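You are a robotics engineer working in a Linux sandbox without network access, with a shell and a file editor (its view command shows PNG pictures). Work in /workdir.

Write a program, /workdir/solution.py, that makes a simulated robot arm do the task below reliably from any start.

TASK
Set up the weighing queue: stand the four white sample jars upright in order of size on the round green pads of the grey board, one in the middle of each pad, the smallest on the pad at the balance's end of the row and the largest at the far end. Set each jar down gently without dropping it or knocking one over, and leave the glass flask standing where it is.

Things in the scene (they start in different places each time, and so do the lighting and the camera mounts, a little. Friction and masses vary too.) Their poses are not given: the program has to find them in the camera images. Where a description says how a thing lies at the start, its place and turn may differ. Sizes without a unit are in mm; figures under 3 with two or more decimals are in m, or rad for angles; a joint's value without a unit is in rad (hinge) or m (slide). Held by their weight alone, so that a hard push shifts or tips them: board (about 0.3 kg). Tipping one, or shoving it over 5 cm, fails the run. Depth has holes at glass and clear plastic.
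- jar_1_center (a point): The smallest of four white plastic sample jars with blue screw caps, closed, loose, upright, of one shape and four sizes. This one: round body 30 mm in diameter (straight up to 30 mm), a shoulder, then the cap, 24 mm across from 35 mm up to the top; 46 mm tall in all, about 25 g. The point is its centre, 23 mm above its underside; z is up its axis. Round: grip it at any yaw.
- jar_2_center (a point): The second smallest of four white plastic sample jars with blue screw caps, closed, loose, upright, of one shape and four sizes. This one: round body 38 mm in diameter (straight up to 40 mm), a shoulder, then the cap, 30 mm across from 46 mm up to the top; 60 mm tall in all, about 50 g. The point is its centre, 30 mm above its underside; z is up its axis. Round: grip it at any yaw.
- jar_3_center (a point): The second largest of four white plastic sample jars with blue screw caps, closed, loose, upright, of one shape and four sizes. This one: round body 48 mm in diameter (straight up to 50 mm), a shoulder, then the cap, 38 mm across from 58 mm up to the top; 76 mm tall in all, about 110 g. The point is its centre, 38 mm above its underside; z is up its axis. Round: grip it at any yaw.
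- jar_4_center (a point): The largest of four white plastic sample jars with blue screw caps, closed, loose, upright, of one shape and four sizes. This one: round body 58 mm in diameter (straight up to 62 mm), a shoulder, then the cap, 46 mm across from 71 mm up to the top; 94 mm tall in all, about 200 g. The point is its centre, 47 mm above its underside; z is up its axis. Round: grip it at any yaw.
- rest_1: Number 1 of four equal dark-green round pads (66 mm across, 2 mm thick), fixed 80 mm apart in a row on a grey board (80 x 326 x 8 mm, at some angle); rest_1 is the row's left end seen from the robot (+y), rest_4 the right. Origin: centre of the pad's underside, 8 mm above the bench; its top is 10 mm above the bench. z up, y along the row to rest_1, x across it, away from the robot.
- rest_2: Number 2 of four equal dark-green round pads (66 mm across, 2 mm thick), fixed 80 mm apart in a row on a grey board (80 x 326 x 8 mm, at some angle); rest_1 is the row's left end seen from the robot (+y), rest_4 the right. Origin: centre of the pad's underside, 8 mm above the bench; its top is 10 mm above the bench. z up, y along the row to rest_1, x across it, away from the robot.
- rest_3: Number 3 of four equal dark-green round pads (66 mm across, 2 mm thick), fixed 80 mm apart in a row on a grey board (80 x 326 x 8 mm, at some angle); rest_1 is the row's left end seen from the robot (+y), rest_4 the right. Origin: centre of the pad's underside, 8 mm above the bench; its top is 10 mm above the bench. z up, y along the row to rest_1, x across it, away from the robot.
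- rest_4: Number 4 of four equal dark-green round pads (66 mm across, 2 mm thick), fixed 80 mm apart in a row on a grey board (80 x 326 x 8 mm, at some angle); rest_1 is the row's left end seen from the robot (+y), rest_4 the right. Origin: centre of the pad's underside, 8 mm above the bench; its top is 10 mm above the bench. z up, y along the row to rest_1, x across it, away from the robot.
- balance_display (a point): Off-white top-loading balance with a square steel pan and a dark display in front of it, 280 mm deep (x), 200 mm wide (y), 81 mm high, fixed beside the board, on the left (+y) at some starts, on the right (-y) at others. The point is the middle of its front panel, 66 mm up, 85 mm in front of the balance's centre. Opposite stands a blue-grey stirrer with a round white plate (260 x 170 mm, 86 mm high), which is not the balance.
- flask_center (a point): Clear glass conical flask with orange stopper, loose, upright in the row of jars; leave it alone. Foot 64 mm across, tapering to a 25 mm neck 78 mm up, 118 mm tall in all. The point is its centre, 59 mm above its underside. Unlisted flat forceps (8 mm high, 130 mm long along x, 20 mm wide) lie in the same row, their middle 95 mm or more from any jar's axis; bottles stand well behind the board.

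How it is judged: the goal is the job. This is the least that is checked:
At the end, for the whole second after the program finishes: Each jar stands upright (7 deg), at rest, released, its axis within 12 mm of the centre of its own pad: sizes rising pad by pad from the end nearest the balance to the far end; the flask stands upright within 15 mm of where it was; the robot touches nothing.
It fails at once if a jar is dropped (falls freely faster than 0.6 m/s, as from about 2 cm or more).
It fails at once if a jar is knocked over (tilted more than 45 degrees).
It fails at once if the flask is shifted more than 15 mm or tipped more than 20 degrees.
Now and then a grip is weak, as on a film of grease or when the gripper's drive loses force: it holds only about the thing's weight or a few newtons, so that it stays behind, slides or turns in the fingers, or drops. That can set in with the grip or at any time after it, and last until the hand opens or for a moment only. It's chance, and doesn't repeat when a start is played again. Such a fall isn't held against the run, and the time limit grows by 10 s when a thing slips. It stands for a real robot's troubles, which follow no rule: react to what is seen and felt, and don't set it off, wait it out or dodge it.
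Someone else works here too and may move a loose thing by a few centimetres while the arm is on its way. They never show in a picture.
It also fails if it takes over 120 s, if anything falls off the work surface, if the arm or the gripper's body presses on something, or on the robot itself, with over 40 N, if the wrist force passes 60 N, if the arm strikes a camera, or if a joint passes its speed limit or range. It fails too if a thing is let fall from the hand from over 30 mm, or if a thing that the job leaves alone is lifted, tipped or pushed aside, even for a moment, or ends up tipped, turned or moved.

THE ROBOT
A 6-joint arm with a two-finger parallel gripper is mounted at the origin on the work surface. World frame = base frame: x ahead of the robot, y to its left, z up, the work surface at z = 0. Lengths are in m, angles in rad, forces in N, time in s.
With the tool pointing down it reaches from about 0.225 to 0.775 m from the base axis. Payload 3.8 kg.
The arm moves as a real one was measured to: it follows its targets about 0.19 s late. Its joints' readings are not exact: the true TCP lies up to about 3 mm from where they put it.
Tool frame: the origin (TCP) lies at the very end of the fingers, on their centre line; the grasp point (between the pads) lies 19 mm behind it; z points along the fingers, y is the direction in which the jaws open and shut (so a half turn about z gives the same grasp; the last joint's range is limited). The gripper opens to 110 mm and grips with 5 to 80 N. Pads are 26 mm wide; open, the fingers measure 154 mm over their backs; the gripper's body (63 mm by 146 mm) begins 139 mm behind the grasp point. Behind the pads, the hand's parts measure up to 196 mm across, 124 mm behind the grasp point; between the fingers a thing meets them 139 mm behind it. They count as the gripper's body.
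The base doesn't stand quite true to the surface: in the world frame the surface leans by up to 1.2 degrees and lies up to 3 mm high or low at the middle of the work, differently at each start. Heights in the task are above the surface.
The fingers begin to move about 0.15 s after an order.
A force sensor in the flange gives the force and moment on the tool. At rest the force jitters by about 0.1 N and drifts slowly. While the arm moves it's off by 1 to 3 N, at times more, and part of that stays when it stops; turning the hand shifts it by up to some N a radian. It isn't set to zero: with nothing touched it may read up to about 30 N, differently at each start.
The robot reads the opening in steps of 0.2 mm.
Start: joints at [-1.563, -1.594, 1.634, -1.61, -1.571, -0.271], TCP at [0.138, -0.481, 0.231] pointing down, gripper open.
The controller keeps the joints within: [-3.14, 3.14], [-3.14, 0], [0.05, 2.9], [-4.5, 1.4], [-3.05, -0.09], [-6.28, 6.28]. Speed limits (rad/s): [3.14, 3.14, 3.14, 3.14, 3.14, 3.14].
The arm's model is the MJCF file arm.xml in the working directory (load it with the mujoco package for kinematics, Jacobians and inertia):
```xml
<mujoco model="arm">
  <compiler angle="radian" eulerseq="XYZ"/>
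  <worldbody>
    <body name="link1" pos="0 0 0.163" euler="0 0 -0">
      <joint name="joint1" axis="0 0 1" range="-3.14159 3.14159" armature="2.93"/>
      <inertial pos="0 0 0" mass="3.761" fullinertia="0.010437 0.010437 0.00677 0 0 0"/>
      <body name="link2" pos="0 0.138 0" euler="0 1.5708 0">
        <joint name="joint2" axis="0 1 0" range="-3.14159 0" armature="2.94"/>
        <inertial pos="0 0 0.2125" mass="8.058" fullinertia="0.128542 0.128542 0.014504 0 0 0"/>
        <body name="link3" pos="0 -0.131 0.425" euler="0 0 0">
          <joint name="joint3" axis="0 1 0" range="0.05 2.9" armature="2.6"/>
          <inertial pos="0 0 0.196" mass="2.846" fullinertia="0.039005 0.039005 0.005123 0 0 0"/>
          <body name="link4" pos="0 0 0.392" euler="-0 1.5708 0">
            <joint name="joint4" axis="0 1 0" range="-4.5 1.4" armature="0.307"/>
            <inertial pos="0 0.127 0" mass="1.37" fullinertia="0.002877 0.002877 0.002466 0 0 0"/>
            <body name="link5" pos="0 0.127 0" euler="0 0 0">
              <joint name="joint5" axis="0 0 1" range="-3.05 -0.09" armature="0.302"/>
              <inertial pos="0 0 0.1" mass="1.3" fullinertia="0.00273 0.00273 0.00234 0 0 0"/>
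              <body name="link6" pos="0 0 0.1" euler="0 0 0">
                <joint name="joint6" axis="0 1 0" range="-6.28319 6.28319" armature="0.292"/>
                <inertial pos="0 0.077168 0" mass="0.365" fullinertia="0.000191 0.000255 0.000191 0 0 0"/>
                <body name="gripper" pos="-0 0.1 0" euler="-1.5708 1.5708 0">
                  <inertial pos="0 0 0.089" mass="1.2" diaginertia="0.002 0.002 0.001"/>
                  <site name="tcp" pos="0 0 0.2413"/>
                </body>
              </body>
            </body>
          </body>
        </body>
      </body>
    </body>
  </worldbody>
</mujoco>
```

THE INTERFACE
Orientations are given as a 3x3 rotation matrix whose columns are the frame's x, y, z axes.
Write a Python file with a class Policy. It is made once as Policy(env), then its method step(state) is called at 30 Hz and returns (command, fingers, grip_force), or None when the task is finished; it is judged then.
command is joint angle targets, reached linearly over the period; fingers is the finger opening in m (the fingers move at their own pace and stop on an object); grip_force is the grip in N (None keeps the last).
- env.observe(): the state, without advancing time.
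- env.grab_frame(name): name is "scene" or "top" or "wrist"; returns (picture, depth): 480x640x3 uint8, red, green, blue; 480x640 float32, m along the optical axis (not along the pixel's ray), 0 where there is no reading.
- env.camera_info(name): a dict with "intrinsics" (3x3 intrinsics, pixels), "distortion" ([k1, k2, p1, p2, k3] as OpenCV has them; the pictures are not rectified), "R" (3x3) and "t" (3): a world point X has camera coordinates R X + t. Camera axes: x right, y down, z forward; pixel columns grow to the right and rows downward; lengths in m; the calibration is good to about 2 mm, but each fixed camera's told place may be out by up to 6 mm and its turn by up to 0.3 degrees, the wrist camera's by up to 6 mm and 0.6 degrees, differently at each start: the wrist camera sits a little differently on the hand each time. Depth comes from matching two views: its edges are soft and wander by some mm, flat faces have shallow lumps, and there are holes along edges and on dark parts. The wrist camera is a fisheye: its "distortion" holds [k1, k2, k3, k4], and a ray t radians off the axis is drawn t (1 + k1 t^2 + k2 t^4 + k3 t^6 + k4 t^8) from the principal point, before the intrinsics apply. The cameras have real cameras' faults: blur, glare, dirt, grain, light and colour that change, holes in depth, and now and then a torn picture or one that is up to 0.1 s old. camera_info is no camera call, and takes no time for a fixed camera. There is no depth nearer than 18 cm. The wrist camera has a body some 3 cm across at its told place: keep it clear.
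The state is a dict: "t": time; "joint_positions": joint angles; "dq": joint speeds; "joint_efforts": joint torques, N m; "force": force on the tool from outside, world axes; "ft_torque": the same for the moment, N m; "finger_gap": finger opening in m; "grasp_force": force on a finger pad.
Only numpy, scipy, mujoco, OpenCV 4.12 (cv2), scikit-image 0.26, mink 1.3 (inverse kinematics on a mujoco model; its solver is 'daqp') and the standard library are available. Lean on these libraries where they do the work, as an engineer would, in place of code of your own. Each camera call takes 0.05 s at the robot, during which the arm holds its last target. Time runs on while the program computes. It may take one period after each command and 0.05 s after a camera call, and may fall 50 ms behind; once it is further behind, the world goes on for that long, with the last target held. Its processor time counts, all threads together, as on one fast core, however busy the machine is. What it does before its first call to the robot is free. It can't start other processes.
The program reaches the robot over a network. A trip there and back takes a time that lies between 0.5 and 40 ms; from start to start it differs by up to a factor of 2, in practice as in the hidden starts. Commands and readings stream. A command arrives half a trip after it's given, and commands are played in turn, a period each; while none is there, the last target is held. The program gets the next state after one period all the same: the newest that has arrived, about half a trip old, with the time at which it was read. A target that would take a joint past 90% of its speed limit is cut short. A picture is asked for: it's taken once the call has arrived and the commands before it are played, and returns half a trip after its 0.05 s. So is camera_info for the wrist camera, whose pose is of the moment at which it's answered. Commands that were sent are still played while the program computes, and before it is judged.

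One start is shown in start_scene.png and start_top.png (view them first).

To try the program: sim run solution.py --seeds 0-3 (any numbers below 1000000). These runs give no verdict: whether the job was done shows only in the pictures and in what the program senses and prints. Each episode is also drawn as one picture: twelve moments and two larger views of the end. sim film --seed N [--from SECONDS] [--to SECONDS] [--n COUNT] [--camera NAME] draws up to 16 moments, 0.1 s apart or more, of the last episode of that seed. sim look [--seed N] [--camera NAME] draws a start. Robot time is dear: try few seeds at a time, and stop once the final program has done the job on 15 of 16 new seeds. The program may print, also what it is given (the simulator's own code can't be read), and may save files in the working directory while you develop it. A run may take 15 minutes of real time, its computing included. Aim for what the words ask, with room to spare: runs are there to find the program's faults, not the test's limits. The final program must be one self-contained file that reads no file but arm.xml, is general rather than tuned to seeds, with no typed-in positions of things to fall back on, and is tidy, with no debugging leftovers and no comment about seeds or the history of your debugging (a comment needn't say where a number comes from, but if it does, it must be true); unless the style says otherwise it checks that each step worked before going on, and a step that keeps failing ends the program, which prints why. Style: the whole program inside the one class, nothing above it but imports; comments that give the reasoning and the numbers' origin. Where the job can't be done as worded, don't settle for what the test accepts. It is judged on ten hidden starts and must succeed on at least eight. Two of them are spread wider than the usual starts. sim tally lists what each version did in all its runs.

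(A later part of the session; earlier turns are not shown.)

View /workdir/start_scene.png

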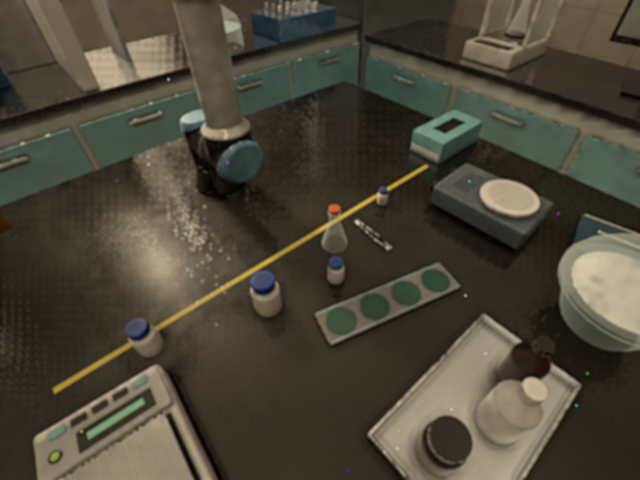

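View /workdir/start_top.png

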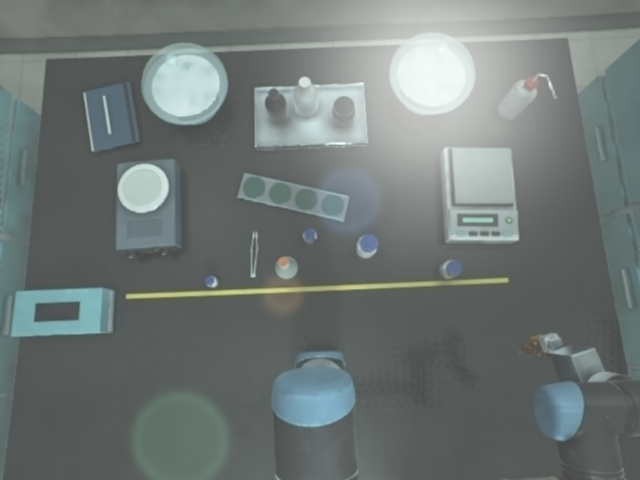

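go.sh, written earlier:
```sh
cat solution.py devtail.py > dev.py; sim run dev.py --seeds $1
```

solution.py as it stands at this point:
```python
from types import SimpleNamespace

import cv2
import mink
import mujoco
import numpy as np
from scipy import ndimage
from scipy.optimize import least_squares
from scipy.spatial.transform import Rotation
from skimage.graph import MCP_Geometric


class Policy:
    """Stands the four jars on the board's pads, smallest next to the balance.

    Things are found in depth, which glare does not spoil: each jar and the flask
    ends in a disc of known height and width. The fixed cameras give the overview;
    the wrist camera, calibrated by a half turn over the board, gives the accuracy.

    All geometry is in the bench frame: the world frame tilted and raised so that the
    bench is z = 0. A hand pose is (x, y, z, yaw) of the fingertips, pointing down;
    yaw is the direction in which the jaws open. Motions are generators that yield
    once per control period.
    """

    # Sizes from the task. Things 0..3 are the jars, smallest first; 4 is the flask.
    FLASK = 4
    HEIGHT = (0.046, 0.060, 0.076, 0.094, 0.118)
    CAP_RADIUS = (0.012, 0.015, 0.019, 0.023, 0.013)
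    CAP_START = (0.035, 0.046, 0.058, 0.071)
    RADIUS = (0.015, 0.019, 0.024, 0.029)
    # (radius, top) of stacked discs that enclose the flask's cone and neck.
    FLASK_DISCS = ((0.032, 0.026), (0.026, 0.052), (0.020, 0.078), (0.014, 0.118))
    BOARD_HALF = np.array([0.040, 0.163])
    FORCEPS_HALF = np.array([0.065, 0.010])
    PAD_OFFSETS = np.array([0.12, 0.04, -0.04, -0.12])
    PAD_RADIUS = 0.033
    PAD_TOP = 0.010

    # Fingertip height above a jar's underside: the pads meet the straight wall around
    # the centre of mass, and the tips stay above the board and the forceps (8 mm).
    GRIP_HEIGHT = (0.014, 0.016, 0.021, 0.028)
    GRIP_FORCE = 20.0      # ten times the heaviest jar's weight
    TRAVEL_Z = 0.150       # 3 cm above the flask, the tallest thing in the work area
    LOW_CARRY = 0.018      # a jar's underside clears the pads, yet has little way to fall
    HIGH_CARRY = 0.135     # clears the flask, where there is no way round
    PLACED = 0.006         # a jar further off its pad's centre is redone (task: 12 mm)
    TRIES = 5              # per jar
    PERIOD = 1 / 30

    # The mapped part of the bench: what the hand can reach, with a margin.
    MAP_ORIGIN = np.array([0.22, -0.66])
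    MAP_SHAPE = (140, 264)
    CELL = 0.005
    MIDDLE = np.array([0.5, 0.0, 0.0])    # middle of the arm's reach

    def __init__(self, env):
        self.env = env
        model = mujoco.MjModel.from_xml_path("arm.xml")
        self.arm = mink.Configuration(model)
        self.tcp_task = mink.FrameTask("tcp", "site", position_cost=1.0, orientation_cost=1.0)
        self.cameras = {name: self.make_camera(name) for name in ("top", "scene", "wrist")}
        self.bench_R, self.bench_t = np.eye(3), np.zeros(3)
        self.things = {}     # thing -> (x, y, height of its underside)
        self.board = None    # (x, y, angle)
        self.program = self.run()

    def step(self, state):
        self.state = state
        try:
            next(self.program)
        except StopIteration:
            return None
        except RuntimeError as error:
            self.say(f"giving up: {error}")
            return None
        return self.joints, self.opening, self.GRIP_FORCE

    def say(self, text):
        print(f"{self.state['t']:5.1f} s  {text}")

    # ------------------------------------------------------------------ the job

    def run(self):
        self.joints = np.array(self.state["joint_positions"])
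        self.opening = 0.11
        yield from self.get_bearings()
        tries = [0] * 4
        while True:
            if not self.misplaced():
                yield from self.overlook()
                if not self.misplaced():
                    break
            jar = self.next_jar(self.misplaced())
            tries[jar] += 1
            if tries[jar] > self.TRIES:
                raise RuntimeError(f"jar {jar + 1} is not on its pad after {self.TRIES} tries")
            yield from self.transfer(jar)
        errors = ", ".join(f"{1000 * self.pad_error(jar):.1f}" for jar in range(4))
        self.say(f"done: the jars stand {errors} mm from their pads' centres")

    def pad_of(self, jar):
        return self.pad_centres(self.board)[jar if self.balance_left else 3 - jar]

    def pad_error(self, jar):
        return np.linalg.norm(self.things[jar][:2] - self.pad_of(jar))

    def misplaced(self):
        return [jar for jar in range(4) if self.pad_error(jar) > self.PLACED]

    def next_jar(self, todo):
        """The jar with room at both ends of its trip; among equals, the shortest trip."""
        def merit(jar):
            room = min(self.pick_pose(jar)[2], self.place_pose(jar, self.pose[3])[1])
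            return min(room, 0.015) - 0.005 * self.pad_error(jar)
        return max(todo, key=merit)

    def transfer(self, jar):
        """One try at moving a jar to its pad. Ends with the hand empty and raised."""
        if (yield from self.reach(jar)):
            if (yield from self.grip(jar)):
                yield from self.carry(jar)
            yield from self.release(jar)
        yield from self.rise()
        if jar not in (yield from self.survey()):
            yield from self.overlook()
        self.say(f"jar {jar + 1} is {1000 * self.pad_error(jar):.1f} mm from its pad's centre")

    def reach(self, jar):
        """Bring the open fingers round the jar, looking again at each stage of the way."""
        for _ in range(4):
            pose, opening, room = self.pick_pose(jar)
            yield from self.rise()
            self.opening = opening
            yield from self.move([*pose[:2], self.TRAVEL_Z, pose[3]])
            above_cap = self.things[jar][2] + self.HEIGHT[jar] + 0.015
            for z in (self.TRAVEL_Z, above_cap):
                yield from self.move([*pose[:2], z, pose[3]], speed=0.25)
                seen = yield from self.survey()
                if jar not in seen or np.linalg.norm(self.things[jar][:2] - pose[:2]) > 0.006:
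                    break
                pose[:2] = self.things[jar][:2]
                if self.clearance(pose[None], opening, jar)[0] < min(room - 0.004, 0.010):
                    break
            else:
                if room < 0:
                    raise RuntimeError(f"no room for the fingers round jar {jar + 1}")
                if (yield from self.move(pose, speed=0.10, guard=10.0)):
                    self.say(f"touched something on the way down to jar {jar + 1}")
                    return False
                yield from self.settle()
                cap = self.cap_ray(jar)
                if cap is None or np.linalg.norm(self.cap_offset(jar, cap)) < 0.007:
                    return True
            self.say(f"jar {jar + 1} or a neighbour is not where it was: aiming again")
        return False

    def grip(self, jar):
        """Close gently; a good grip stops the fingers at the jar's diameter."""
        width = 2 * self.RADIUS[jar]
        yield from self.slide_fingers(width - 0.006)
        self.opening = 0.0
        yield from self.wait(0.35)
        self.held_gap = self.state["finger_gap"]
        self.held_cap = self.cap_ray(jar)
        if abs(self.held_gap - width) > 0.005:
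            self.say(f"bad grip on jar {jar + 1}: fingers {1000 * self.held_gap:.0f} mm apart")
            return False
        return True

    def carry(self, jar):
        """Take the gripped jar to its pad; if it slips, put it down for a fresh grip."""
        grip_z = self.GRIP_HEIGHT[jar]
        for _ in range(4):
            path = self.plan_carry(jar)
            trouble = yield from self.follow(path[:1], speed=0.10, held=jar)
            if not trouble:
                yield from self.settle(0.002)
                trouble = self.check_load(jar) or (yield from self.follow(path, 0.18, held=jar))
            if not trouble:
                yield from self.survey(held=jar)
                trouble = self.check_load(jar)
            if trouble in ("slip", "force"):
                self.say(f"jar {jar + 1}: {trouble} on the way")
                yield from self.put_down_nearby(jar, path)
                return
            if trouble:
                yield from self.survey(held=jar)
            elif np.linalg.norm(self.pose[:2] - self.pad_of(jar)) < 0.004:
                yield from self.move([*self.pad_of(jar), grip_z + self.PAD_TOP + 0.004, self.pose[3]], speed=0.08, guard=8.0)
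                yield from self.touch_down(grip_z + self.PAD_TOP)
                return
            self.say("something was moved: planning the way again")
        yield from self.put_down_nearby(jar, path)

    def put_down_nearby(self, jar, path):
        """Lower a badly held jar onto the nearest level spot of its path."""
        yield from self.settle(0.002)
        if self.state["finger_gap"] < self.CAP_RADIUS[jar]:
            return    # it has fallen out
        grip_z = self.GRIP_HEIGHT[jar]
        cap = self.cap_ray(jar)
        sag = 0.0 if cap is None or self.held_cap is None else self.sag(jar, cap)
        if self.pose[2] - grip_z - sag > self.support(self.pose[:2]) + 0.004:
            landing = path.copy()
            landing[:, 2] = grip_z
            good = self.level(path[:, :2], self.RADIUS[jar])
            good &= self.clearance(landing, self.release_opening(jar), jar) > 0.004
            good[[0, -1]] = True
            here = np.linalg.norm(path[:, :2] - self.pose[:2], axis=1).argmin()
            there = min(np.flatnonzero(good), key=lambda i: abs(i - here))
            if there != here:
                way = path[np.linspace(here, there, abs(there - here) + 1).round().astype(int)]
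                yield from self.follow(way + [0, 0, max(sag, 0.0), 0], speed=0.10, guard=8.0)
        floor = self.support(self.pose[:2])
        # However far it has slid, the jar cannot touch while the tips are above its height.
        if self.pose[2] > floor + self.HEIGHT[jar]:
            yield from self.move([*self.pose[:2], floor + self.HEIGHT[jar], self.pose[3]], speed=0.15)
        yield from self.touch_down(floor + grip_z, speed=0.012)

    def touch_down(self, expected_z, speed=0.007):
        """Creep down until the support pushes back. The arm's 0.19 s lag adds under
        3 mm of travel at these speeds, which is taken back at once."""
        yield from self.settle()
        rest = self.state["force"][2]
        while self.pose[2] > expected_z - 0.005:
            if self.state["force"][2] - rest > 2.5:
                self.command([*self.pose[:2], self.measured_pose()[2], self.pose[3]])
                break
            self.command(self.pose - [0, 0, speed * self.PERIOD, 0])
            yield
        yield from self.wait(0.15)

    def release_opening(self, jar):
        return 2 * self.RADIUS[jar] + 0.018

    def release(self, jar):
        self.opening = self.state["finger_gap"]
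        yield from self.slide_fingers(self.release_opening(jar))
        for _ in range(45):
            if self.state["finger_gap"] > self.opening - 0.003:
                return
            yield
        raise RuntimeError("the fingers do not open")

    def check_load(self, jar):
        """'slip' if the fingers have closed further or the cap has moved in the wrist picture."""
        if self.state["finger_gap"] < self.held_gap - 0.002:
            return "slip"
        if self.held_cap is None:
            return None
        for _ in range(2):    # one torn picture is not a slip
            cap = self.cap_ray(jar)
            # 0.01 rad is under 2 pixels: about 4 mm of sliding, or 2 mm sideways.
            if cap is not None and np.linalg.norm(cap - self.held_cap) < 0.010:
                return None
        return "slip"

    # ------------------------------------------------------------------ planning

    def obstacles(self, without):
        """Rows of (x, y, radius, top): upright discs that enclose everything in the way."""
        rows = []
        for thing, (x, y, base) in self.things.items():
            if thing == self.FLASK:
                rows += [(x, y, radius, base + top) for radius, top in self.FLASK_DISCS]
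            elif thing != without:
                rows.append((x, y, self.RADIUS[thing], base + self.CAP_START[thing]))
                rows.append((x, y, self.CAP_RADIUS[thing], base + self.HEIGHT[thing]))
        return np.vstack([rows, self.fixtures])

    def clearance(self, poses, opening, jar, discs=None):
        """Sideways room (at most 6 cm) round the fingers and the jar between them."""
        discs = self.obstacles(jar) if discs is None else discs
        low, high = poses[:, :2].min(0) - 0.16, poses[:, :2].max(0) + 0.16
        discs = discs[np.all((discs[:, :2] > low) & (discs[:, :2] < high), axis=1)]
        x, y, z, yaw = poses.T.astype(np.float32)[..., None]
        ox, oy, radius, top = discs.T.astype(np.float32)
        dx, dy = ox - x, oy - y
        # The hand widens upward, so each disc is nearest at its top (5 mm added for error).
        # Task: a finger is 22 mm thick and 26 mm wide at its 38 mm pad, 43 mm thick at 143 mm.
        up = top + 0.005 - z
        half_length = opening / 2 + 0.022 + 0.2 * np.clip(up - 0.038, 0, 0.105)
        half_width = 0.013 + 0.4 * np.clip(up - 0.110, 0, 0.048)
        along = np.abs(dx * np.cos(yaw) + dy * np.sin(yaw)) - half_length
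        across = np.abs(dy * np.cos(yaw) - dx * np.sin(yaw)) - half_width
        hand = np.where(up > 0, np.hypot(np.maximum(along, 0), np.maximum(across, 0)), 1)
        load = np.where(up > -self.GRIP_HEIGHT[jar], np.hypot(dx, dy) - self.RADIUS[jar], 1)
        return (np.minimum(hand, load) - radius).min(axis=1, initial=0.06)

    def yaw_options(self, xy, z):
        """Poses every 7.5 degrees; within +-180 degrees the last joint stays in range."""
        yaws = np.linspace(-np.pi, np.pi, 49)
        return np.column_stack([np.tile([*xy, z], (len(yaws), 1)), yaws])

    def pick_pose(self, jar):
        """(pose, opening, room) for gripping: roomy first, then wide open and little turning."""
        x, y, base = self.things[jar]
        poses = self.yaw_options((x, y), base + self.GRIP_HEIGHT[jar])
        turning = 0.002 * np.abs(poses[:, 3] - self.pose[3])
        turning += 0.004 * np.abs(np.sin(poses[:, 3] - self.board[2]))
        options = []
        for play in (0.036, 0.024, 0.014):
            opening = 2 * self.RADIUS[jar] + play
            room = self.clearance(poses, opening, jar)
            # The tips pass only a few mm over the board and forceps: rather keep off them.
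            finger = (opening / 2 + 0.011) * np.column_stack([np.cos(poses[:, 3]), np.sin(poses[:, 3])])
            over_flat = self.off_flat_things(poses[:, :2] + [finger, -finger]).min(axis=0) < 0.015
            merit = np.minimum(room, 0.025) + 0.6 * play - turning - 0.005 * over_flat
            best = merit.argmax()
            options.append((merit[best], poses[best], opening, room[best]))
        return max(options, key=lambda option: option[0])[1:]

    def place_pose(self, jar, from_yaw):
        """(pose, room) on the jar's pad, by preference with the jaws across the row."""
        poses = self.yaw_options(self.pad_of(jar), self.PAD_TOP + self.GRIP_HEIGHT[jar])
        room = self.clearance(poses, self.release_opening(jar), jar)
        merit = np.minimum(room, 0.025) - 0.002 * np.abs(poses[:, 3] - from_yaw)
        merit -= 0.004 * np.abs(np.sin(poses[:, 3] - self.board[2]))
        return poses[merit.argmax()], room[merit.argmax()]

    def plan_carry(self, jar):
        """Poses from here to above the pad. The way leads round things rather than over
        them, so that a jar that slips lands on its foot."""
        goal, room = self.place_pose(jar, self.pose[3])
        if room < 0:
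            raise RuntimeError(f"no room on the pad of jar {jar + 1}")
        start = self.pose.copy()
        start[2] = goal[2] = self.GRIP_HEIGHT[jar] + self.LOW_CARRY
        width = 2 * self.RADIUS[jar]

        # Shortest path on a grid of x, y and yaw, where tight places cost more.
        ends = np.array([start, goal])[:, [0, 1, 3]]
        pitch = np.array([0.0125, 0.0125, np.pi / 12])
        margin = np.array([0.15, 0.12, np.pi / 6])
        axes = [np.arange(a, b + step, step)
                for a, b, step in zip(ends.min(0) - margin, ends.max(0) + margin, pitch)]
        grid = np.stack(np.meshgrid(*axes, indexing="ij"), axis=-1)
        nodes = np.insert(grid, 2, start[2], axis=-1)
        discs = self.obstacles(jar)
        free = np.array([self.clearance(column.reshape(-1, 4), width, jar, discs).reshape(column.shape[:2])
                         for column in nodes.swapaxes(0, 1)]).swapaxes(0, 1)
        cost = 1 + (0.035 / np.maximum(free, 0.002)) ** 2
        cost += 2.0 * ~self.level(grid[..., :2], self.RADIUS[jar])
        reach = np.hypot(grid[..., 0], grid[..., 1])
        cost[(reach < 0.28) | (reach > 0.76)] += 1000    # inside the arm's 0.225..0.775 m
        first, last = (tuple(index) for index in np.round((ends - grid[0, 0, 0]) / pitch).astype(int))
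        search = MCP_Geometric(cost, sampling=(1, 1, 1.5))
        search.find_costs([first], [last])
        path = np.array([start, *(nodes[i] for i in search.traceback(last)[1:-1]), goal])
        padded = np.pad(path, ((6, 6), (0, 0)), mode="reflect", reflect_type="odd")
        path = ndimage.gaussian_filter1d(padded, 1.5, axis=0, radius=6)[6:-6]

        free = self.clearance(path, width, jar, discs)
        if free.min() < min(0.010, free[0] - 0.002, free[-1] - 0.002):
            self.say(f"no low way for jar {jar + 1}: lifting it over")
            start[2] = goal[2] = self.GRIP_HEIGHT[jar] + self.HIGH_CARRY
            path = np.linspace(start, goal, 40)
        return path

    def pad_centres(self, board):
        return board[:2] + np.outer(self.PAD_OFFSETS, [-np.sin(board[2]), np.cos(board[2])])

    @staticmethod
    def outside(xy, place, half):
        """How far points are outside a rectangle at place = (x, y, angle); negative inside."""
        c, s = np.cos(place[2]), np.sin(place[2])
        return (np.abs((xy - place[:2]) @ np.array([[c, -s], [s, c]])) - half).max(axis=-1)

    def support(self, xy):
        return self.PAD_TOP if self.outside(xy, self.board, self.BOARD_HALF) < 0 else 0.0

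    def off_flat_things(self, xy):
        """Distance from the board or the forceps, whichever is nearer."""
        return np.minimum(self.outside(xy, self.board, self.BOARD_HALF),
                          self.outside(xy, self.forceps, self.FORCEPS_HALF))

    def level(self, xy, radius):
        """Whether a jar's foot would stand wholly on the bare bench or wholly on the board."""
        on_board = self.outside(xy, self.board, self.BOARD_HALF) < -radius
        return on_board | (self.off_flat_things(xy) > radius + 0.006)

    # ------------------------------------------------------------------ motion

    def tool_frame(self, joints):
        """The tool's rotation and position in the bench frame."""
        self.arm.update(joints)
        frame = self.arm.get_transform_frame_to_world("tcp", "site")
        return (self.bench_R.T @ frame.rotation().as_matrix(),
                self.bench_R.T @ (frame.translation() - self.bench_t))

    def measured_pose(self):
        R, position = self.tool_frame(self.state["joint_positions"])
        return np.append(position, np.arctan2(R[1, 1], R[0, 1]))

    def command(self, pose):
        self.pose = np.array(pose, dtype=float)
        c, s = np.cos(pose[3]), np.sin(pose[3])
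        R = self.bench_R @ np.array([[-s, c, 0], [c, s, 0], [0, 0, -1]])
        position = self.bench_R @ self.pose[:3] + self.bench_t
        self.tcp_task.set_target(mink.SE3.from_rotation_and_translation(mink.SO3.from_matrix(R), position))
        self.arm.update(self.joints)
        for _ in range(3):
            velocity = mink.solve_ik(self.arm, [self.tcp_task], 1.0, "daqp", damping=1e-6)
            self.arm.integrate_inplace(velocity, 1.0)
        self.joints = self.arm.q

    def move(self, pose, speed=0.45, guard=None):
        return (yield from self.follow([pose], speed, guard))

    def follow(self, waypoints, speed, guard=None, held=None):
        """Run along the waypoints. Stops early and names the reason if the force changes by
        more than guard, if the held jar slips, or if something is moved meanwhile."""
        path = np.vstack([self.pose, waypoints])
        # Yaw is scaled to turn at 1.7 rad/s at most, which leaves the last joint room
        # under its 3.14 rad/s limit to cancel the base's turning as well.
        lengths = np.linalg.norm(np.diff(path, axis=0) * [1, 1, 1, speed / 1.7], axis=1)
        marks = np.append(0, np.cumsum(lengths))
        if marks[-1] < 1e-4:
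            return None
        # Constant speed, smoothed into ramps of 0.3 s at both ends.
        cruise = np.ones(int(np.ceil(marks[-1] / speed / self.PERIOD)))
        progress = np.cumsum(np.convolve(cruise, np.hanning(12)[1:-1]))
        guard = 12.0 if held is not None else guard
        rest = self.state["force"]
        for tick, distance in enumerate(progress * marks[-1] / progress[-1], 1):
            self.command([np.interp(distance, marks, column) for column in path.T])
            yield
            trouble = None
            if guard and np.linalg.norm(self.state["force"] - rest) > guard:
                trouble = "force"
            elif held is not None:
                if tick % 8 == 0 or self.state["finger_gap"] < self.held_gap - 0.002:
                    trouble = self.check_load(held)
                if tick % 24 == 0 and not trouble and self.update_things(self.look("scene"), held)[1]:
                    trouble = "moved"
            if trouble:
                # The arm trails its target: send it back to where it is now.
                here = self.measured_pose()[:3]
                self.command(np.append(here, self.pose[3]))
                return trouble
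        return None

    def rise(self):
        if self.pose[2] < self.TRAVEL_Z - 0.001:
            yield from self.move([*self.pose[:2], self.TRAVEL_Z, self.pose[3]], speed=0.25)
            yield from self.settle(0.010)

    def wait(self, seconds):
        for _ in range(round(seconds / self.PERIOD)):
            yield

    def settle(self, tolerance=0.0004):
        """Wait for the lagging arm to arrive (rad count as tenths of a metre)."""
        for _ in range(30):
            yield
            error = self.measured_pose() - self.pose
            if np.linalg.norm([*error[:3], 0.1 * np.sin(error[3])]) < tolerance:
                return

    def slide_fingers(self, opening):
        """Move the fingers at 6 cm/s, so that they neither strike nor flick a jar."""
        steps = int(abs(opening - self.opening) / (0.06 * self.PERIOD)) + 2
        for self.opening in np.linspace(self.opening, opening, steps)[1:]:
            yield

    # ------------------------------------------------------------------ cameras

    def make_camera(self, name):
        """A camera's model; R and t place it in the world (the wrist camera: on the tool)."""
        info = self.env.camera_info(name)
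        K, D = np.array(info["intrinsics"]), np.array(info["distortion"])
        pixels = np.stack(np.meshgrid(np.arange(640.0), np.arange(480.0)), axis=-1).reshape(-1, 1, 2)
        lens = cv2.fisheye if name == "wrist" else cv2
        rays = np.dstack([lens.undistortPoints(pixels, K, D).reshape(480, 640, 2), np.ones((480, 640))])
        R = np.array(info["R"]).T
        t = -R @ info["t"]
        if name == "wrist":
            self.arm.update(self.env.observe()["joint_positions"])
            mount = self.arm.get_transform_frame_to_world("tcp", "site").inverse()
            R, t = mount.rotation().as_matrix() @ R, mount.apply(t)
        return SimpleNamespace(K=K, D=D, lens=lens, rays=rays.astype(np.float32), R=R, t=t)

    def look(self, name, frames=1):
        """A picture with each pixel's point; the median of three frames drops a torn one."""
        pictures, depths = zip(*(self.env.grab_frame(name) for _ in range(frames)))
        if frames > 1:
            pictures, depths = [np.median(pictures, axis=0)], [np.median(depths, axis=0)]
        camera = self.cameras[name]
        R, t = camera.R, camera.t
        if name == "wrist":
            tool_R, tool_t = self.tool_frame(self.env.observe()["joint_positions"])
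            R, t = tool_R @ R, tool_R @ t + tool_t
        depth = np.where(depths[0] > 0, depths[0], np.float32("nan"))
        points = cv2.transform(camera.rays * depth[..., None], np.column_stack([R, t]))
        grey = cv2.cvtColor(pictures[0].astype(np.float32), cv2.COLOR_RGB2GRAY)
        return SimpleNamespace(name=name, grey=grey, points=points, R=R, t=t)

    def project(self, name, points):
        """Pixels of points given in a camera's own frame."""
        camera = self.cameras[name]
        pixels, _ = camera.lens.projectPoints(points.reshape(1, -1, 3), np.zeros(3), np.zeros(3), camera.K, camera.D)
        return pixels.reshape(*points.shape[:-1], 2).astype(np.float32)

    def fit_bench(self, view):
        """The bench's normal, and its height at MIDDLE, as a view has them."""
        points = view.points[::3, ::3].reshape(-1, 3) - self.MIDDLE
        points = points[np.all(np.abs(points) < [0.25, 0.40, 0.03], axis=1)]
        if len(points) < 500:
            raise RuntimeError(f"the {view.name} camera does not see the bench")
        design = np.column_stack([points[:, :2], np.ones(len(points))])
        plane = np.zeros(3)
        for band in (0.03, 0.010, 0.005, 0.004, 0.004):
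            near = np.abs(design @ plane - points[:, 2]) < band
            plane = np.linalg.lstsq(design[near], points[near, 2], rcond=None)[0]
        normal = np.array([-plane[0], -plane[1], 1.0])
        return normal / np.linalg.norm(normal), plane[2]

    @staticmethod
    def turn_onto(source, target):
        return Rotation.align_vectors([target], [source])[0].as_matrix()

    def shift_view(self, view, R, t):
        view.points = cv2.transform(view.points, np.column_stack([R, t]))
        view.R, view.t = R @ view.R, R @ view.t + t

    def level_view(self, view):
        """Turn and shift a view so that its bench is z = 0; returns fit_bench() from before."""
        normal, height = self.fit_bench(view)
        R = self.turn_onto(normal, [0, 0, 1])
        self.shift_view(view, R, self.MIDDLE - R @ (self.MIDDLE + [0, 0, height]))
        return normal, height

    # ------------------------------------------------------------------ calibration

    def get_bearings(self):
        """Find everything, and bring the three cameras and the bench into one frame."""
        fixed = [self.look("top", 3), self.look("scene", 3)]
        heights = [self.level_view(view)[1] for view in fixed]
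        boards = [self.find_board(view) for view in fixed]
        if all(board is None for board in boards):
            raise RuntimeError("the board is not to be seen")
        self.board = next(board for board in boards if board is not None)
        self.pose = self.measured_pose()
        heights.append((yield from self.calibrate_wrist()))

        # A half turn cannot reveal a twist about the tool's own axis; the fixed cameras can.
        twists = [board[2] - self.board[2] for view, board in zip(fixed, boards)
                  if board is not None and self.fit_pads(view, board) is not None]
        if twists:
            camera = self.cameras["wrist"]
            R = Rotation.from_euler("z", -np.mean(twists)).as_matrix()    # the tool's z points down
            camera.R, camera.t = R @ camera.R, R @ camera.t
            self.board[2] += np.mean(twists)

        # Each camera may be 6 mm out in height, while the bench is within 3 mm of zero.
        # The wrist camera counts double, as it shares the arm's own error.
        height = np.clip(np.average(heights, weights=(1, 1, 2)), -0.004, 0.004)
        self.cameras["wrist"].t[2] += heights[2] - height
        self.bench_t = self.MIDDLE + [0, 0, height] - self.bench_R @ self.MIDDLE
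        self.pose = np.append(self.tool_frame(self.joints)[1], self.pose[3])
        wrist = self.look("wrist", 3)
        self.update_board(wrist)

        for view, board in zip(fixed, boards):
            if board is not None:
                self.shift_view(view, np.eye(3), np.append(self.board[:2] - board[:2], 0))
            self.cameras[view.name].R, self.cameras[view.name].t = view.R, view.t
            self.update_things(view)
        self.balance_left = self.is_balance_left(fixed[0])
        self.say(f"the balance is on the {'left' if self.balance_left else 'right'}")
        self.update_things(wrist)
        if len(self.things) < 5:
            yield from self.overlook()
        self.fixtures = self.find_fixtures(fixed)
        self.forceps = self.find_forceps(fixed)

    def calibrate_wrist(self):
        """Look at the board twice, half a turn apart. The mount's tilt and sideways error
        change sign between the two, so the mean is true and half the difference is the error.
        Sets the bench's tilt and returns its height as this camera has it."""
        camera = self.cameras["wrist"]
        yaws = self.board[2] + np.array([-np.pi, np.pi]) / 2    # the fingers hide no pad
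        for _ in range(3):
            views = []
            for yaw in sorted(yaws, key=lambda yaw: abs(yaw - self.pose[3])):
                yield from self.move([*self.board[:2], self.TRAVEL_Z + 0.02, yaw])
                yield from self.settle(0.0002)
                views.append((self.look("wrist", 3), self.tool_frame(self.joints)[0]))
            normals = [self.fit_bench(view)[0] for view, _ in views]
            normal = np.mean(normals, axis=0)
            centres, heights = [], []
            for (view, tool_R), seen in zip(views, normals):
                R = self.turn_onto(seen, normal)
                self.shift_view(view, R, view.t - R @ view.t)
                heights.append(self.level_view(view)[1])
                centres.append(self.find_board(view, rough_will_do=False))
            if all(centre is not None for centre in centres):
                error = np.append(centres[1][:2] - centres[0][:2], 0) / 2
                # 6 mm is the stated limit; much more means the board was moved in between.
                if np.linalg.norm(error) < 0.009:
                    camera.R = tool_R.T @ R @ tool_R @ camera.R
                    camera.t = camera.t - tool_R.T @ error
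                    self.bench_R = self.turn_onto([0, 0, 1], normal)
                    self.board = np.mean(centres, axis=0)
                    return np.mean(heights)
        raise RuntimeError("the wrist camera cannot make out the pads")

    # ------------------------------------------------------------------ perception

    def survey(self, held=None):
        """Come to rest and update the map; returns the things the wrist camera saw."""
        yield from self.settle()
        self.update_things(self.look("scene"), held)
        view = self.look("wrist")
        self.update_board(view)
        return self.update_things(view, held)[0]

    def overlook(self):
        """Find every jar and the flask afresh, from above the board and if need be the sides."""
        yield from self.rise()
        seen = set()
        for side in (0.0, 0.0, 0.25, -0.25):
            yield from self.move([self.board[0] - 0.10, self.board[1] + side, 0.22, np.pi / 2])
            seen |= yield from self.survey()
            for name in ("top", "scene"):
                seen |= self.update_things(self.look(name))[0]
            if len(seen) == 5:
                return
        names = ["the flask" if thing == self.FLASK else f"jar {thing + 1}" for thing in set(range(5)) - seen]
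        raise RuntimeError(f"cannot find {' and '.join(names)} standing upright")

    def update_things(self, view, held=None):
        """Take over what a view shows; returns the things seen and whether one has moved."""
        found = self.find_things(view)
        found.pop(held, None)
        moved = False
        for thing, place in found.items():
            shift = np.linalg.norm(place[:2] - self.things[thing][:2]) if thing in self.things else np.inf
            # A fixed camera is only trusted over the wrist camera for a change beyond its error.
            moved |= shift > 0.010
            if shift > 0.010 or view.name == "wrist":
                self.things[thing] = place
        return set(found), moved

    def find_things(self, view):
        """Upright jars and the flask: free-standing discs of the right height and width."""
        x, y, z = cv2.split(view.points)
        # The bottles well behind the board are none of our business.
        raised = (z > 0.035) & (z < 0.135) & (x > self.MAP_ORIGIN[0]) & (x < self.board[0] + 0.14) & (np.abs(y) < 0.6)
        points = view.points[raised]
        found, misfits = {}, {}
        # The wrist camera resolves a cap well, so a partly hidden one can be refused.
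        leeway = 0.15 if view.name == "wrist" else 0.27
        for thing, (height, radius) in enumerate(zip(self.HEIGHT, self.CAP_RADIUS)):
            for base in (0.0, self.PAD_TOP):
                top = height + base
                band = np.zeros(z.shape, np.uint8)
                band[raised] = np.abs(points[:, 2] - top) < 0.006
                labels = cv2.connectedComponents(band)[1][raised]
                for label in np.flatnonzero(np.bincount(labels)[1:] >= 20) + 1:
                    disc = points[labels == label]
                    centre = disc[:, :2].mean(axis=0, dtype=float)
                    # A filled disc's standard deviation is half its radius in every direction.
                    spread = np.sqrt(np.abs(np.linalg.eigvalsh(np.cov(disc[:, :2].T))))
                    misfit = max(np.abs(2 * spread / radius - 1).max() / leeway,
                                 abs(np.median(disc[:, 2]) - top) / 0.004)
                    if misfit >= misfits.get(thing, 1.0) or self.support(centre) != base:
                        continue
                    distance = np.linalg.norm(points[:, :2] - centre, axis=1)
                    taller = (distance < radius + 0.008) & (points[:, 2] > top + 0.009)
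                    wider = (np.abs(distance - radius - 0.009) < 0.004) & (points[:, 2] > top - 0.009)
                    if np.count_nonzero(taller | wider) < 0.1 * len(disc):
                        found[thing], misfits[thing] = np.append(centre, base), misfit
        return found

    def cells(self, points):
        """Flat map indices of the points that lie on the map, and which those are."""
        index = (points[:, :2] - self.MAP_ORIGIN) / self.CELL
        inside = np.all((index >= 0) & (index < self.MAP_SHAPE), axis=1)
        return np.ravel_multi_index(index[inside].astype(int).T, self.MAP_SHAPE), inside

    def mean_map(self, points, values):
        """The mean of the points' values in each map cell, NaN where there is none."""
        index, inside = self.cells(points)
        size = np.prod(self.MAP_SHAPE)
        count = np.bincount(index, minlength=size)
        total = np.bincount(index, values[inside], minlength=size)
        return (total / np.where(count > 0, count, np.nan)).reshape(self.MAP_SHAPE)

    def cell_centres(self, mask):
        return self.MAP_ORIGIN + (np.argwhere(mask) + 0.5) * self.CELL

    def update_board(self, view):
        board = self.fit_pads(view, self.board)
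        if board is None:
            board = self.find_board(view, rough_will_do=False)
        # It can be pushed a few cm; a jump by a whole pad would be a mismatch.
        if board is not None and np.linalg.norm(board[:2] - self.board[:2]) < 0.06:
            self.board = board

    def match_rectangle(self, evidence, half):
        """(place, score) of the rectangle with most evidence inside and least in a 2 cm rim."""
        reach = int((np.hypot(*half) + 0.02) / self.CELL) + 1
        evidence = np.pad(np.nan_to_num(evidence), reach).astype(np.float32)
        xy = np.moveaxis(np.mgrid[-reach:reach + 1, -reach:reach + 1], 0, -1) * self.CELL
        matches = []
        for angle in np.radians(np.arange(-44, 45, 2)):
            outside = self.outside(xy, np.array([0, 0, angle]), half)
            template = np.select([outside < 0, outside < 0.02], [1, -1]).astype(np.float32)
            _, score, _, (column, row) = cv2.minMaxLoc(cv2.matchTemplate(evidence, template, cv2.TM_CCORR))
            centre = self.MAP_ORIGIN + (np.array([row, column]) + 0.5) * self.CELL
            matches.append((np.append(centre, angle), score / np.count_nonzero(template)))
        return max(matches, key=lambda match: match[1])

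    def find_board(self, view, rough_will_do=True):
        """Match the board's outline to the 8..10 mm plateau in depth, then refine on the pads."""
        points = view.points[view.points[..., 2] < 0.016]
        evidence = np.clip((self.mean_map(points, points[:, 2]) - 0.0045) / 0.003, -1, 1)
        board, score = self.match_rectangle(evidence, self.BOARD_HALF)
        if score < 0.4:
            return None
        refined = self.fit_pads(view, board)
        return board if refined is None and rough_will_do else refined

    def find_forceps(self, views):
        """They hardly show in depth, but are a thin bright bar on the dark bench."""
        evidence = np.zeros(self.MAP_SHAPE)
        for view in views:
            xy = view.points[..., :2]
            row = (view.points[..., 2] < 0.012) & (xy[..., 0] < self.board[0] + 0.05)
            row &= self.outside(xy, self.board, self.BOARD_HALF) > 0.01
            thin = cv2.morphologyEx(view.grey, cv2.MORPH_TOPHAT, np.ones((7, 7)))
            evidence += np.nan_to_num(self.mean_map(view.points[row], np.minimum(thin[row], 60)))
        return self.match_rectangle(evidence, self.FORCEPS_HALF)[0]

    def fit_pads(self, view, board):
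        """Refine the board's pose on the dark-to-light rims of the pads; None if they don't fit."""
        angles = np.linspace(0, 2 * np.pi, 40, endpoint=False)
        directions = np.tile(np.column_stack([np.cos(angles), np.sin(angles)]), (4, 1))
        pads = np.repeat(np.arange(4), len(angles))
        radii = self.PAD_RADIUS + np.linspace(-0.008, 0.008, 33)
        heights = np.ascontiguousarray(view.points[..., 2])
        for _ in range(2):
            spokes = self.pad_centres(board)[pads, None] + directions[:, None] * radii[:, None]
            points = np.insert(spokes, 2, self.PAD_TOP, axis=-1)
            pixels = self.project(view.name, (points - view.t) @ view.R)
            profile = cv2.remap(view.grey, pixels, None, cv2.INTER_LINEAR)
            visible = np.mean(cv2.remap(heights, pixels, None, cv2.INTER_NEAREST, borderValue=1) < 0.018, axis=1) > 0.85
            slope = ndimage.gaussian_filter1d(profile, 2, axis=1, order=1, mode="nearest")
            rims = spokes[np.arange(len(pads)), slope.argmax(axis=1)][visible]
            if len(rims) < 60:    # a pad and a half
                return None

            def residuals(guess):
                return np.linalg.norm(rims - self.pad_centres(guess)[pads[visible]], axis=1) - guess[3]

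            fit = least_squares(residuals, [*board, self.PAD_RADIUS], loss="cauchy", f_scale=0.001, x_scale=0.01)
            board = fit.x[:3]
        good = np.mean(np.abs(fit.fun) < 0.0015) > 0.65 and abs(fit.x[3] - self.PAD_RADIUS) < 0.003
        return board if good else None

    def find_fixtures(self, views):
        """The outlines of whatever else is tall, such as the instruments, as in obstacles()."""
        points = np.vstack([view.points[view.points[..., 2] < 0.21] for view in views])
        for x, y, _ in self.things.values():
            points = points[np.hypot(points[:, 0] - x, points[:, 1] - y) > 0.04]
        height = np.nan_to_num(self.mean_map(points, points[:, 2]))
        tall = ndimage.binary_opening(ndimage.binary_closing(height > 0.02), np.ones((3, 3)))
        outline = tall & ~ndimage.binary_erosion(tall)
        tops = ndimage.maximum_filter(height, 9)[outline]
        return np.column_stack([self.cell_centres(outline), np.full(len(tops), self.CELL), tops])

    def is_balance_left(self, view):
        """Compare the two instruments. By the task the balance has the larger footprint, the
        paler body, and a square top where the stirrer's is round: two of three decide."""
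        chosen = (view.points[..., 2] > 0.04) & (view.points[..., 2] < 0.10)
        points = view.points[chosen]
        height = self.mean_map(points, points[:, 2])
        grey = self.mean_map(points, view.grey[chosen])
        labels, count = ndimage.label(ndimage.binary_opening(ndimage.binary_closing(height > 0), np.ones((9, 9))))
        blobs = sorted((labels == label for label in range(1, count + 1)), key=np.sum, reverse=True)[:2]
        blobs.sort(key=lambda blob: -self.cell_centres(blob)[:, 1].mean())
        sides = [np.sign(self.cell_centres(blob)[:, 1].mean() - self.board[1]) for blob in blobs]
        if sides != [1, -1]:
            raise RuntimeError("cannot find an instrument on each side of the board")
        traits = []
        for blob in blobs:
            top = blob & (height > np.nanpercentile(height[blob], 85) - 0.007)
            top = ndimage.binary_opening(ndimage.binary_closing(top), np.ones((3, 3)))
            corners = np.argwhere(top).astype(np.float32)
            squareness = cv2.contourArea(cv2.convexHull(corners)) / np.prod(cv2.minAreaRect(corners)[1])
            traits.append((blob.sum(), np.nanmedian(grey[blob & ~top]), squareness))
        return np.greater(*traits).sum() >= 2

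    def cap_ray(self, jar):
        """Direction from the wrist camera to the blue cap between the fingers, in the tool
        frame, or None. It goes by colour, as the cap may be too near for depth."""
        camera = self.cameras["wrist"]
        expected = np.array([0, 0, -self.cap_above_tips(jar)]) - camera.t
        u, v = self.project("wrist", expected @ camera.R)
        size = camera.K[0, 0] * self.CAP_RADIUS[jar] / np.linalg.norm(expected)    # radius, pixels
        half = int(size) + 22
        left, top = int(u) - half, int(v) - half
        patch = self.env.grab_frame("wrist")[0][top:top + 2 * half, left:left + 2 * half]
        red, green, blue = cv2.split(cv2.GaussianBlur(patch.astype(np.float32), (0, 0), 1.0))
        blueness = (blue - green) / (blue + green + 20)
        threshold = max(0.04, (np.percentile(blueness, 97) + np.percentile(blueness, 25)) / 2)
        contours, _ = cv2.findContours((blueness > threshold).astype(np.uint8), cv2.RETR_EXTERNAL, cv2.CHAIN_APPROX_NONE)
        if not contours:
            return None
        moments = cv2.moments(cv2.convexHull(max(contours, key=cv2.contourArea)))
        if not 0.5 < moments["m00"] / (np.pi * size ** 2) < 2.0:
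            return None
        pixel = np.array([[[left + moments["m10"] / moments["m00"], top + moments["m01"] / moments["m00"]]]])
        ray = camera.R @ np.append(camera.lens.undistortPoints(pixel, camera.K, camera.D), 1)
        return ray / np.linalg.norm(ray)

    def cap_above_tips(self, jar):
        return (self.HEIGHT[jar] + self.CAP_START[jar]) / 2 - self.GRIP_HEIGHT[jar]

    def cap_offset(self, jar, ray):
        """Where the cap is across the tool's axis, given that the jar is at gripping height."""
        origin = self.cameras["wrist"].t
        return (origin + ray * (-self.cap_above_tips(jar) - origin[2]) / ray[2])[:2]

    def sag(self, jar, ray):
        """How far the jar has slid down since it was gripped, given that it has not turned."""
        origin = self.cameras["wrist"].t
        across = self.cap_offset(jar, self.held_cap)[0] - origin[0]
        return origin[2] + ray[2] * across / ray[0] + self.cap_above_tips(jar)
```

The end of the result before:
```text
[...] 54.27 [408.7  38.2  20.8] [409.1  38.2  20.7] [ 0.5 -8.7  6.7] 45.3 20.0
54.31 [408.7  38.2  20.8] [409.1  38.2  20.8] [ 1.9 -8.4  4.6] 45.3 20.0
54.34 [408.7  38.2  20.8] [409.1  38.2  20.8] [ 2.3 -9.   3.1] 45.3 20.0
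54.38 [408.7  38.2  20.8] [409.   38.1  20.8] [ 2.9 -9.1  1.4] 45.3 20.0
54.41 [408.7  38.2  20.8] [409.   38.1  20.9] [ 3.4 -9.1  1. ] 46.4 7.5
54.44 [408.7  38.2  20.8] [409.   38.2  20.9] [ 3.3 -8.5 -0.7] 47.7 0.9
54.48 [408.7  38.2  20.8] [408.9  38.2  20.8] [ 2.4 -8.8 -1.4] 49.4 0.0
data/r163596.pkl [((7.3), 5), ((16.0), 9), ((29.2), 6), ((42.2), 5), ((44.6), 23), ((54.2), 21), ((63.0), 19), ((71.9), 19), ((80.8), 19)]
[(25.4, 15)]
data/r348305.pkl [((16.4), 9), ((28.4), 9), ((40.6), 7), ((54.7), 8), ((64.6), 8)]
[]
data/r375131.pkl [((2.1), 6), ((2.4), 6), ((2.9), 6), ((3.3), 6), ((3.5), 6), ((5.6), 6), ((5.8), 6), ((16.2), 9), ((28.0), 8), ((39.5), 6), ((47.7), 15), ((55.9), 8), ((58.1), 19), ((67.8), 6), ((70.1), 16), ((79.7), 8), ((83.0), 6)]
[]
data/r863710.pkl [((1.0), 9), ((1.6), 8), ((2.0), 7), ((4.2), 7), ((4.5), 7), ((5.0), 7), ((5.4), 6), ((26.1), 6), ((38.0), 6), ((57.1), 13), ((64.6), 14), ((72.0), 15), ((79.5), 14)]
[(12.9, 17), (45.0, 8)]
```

```bash
cd /workdir; cat > ed.py <<'E'
s=open('solution.py').read()
def rep(a,b):
    global s
    assert s.count(a)==1,a
    s=s.replace(a,b)
def between(a,b,new):
    global s
    i=s.index(a);j=s.index(b,i);s=s[:i]+new+s[j:]
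def save(): open('solution.py','w').write(s)
E
python - <<'E'
from ed import *
between("        blueness = (blue - green)","        if not 0.5 < moments","""        blueness = (blue - np.maximum(red, green)) / (blue + green + 20)
        width = int(size) | 1
        mask = blueness > max(0.03, 0.55 * cv2.blur(blueness, (width, width)).max())
        # Opening with a disc half the cap's size removes its reflection in the fingers.
        mask = cv2.morphologyEx(mask.astype(np.uint8), cv2.MORPH_CLOSE, np.ones((3, 3)))
        mask = cv2.morphologyEx(mask, cv2.MORPH_OPEN, cv2.getStructuringElement(cv2.MORPH_ELLIPSE, (width, width)))
        contours, _ = cv2.findContours(mask, cv2.RETR_EXTERNAL, cv2.CHAIN_APPROX_NONE)
        if not contours:
            return None
        moments = cv2.moments(max(contours, key=cv2.contourArea))
""")
rep("if not 0.5 < moments[\"m00\"] / (np.pi * size ** 2) < 2.0:","if not 0.55 < moments[\"m00\"] / (np.pi * size ** 2) < 1.5:")
between("    def check_load(","    # ------------------------------------------------------------------ planning",'''    def grip_is_weak(self):
        """A sound grip shows the full force, and the fingers stay where they stopped."""
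        return (self.state["grasp_force"] < 0.9 * self.GRIP_FORCE
                or abs(self.state["finger_gap"] - self.held_gap) > 0.002)

    def check_load(self, jar):
        """'slip' if the grip feels weak or the cap has moved in the wrist picture."""
        if self.grip_is_weak():
            return "slip"
        if self.held_cap is None:
            return None
        for _ in range(2):    # one torn picture is not a slip
            cap = self.cap_ray(jar)
            # 0.013 rad is about 2 pixels: 5 mm of sliding, or 3 mm sideways. A cap lost in
            # glare says nothing; a lost jar shows in the fingers.
            if cap is None or np.linalg.norm(cap - self.held_cap) < 0.013:
                return None
        return "slip"

''')
rep('''self.state["finger_gap"] < self.held_gap - 0.002:
                    trouble''','''self.grip_is_weak():
                    trouble''')
rep('''        if abs(self.held_gap - width) > 0.005:
            self.say(f"bad grip on jar {jar + 1}: fingers {1000 * self.held_gap:.0f} mm apart")
''','''        # The soft fingers give by about 3 mm.
        if abs(self.held_gap + 0.003 - width) > 0.004 or self.grip_is_weak():
            self.say(f"bad grip on jar {jar + 1}: {1000 * self.held_gap:.0f} mm, {self.state['grasp_force']:.0f} N")
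''')
between("                # The arm trails its target","                return trouble",'''                yield from self.brake(back_off=trouble == "force")
''')
rep("    def rise(self):",'''    def brake(self, back_off):
        """The arm trails its target, so send it to where it is now. It overshoots that by a
        few ticks; unless it has hit something it stays there, not to drag a jar back."""
        self.command(np.append(self.measured_pose()[:3], self.pose[3]))
        if not back_off:
            yield from self.wait(0.13)
            self.command(np.append(self.measured_pose()[:3], self.pose[3]))

    def rise(self):''')
rep("LOW_CARRY = 0.018 ","LOW_CARRY = 0.016 ")
rep("> self.support(self.pose[:2]) + 0.004:","> 0.004:    # not yet down on the bench")
between("        # However far it has slid","    def release_opening",'''        above = floor + grip_z + max(sag, 0.0) + 0.008
        if self.pose[2] > above:
            yield from self.move([*self.pose[:2], above, self.pose[3]], speed=0.06, guard=6.0)
        yield from self.touch_down(floor + grip_z)

    def touch_down(self, expected_z):
        """Creep down until the support pushes back. The contact is stiff (about 40 N/mm)
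        and the arm lags, so 6 mm/s is what keeps the push under 10 N."""
        yield from self.settle()
        rest = self.state["force"][2]
        while self.pose[2] > expected_z - 0.004:
            if self.state["force"][2] - rest > 2.0:
                self.command([*self.pose[:2], self.measured_pose()[2] + 0.0002, self.pose[3]])
                break
            self.command(self.pose - [0, 0, 0.006 * self.PERIOD, 0])
            yield
        yield from self.wait(0.15)

''')
rep("""                yield from self.move([*self.pad_of(jar), grip_z + self.PAD_TOP + 0.004, self.pose[3]], speed=0.08, guard=8.0)
""","""                yield from self.move([*self.pad_of(jar), *self.pose[2:]], speed=0.05)
""")
rep("""            if not trouble:
                yield from self.survey(held=jar)
""","""            if not trouble and self.pose[2] > grip_z + self.LOW_CARRY + 0.001:
                lowered = [*self.pose[:2], grip_z + self.LOW_CARRY, self.pose[3]]
                trouble = yield from self.follow([lowered], speed=0.10, held=jar)
            if not trouble:
                yield from self.survey(held=jar)
""")
rep("""                seen = yield from self.survey()
                if jar not in seen or""","""                seen = yield from self.survey()
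                if jar not in self.misplaced():
                    return False
                if jar not in seen or""")
between("        found = self.find_things(view)\n","    def find_things(",'''        hand = self.measured_pose()[:2]
        seen, moved = set(), False
        for thing, place in self.find_things(view).items():
            from_hand = np.linalg.norm(place[:2] - hand)
            if held is not None and (thing == held or from_hand < 0.04):
                continue    # a lifted jar could pass for the next size up
            seen.add(thing)
            # Only a close wrist view is good to 1 mm; others count for changes beyond their error.
            changed = thing not in self.things or np.linalg.norm(place[:2] - self.things[thing][:2]) > 0.009
            if changed or (view.name == "wrist" and from_hand < 0.05):
                self.things[thing] = place
            moved |= changed
        return seen, moved

''')
rep("""                    if misfit >= misfits.get(thing, 1.0) or self.support(centre) != base:
""","""                    on_edge = abs(self.outside(centre, self.board, self.BOARD_HALF)) < radius
                    if misfit >= misfits.get(thing, 1.0) or not (on_edge or self.support(centre) == base):
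""")
between("    def update_board(","    def match_rectangle(",'''    def update_board(self, view):
        """Follow the board if it was moved. Otherwise keep the pose from the calibration,
        which saw all four pads, rather than one from a partial view."""
        board = self.fit_pads(view, self.board)
        if board is None:
            board = self.find_board(view, rough_will_do=False)
        # It can be pushed a few cm; a jump by a whole pad would be a mismatch.
        if board is not None:
            shift = np.linalg.norm(self.pad_centres(board) - self.pad_centres(self.board), axis=1).max()
            if 0.005 < shift < 0.07:
                self.say(f"the board has moved {1000 * shift:.0f} mm")
                self.board = board

''')
rep("""        wrist = self.look("wrist", 3)
        self.update_board(wrist)

""","\n")
rep("""        self.update_things(wrist)
        if len(self.things) < 5:
            yield from self.overlook()
        self.fixtures = self.find_fixtures(fixed)
""","""        if len(self.things) < 5:
            yield from self.overlook()
        self.fixtures = self.find_fixtures(fixed)
""")
rep("        self.forceps = self.find_forceps(fixed)\n","        self.forceps = self.find_forceps(fixed)\n        yield from self.survey()\n")
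rep("np.array([0.22, -0.66])","np.array([0.22, -0.72])");rep("(140, 264)","(140, 288)")
save()
E
cat >> devtail.py <<'E'
    def brake(s,back_off):
        s.say(f"  [brake F {s.state['grasp_force']:.1f} gap {s.state['finger_gap']*1e3:.1f} z {s.pose[2]*1e3:.0f}]"); yield from super().brake(back_off)
    def survey(s,held=None):
        b=s.board.copy(); r=yield from super().survey(held)
        v=s.look('wrist') if False else None
        return r
E
sed -i 's/s.say(f"  \[grip.*;return r/return r/' devtail.py; sh go.sh 4-9
```

```text
seed 4: ran (57.4 s, 0.8 s of it while the program computed)
  peaks (forces smoothed over 0.04 s; joint_speed as a share of its limit): {'wrist_N': 5.35, 'joint_speed': 0.53}
  printed:
      6.0 s  the balance is on the left
     14.9 s    [touch 5.9]
     16.5 s  jar 4 is 0.3 mm from its pad's centre
     26.6 s    [touch -0.4]
     28.4 s  jar 1 is 0.4 mm from its pad's centre
     39.7 s    [touch 0.5]
     41.5 s  jar 2 is 0.0 mm from its pad's centre
     51.8 s    [touch 0.3]
     53.6 s  jar 3 is 0.7 mm from its pad's centre
     55.6 s  done: the jars stand 0.4, 0.0, 0.7, 0.3 mm from their pads' centres
    log 883807
seed 5: ran (66.34 s, 1.13 s of it while the program computed)
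  peaks (forces smoothed over 0.04 s; joint_speed as a share of its limit): {'wrist_N': 6.33, 'joint_speed': 0.56}
  printed:
      6.0 s  the balance is on the left
     15.9 s    [touch 0.2]
     17.6 s  jar 2 is 0.7 mm from its pad's centre
     29.3 s    [touch 0.7]
     31.0 s  jar 4 is 0.4 mm from its pad's centre
     32.8 s  jar 3 or a neighbour is not where it was: aiming again
     45.9 s    [touch -0.6]
     47.7 s  jar 3 is 1.1 mm from its pad's centre
     60.9 s    [touch -0.8]
     62.6 s  jar 1 is 1.0 mm from its pad's centre
     64.6 s  done: the jars stand 1.0, 0.7, 1.1, 0.4 mm from their pads' centres
    log 163596
seed 6: ran (57.43 s, 1.02 s of it while the program computed)
  peaks (forces smoothed over 0.04 s; joint_speed as a share of its limit): {'wrist_N': 6.54, 'joint_speed': 0.58}
  printed:
      5.9 s  the balance is on the right
     16.2 s    [touch -0.1]
     18.0 s  jar 1 is 0.6 mm from its pad's centre
     27.9 s    [touch -0.1]
     29.6 s  jar 2 is 0.4 mm from its pad's centre
     39.2 s    [touch -0.2]
     40.9 s  jar 4 is 0.4 mm from its pad's centre
     52.1 s    [touch 0.4]
     53.8 s  jar 3 is 0.3 mm from its pad's centre
     55.7 s  done: the jars stand 0.6, 0.4, 0.3, 0.4 mm from their pads' centres
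    log 375131
seed 7: ran (64.54 s, 1.02 s of it while the program computed)
  peaks (forces smoothed over 0.04 s; joint_speed as a share of its limit): {'wrist_N': 6.2, 'joint_speed': 0.57}
  printed:
      6.0 s  the balance is on the left
     16.6 s    [touch -0.0]
     18.3 s  jar 3 is 0.7 mm from its pad's centre
     28.8 s    [touch -0.1]
     30.5 s  jar 1 is 0.6 mm from its pad's centre
     35.4 s  bad grip on jar 4: 56 mm, 10 N
     37.2 s  jar 4 is 218.1 mm from its pad's centre
     46.5 s    [touch 0.6]
     48.2 s  jar 4 is 0.4 mm from its pad's centre
     59.0 s    [touch 0.4]
     60.7 s  jar 2 is 0.5 mm from its pad's centre
     62.8 s  done: the jars stand 0.6, 0.5, 0.7, 0.4 mm from their pads' centres
    log 199737
seed 8: ran (58.98 s, 1.36 s of it while the program computed)
  peaks (forces smoothed over 0.04 s; joint_speed as a share of its limit): {'wrist_N': 6.71, 'joint_speed': 0.53}; upsets: ['jar_1 was moved 16 mm at 7.7 s']
  printed:
      6.1 s  the balance is on the left
      8.6 s  jar 1 or a neighbour is not where it was: aiming again
     16.8 s    [touch 0.2]
     18.5 s  jar 1 is 0.3 mm from its pad's centre
     27.9 s    [touch 0.0]
     29.6 s  jar 4 is 0.5 mm from its pad's centre
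     39.0 s    [touch -0.0]
     40.7 s  jar 3 is 0.4 mm from its pad's centre
     42.5 s  jar 2 or a neighbour is not where it was: aiming again
     53.8 s    [touch -0.8]
     55.5 s  jar 2 is 0.9 mm from its pad's centre
     57.2 s  done: the jars stand 0.3, 0.9, 0.4, 0.5 mm from their pads' centres
    log 39765
seed 9: ran (60.66 s, 0.97 s of it while the program computed)
  peaks (forces smoothed over 0.04 s; joint_speed as a share of its limit): {'wrist_N': 6.78, 'joint_speed': 0.53}; upsets: ['jar_1 was moved 22 mm at 7.1 s']
  printed:
      6.0 s  the balance is on the left
      7.8 s  jar 1 or a neighbour is not where it was: aiming again
     17.2 s    [touch -0.1]
     18.9 s  jar 1 is 0.6 mm from its pad's centre
     29.0 s    [touch -0.2]
     30.7 s  jar 2 is 0.2 mm from its pad's centre
     40.8 s    [touch -0.3]
     42.5 s  jar 3 is 0.7 mm from its pad's centre
     53.7 s    [touch -0.4]
     55.4 s  jar 4 is 0.4 mm from its pad's centre
     58.9 s  done: the jars stand 0.6, 0.2, 0.7, 0.4 mm from their pads' centres
    log 384646
seed 4 drawn, picture: /workdir/pics/film_19_4.png
seed 5 drawn, picture: /workdir/pics/film_19_5.png
seed 6 drawn, picture: /workdir/pics/film_19_6.png
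seed 7 drawn, picture: /workdir/pics/film_19_7.png
seed 8 drawn, picture: /workdir/pics/film_19_8.png
seed 9 drawn, picture: /workdir/pics/film_19_9.png
6 run
```

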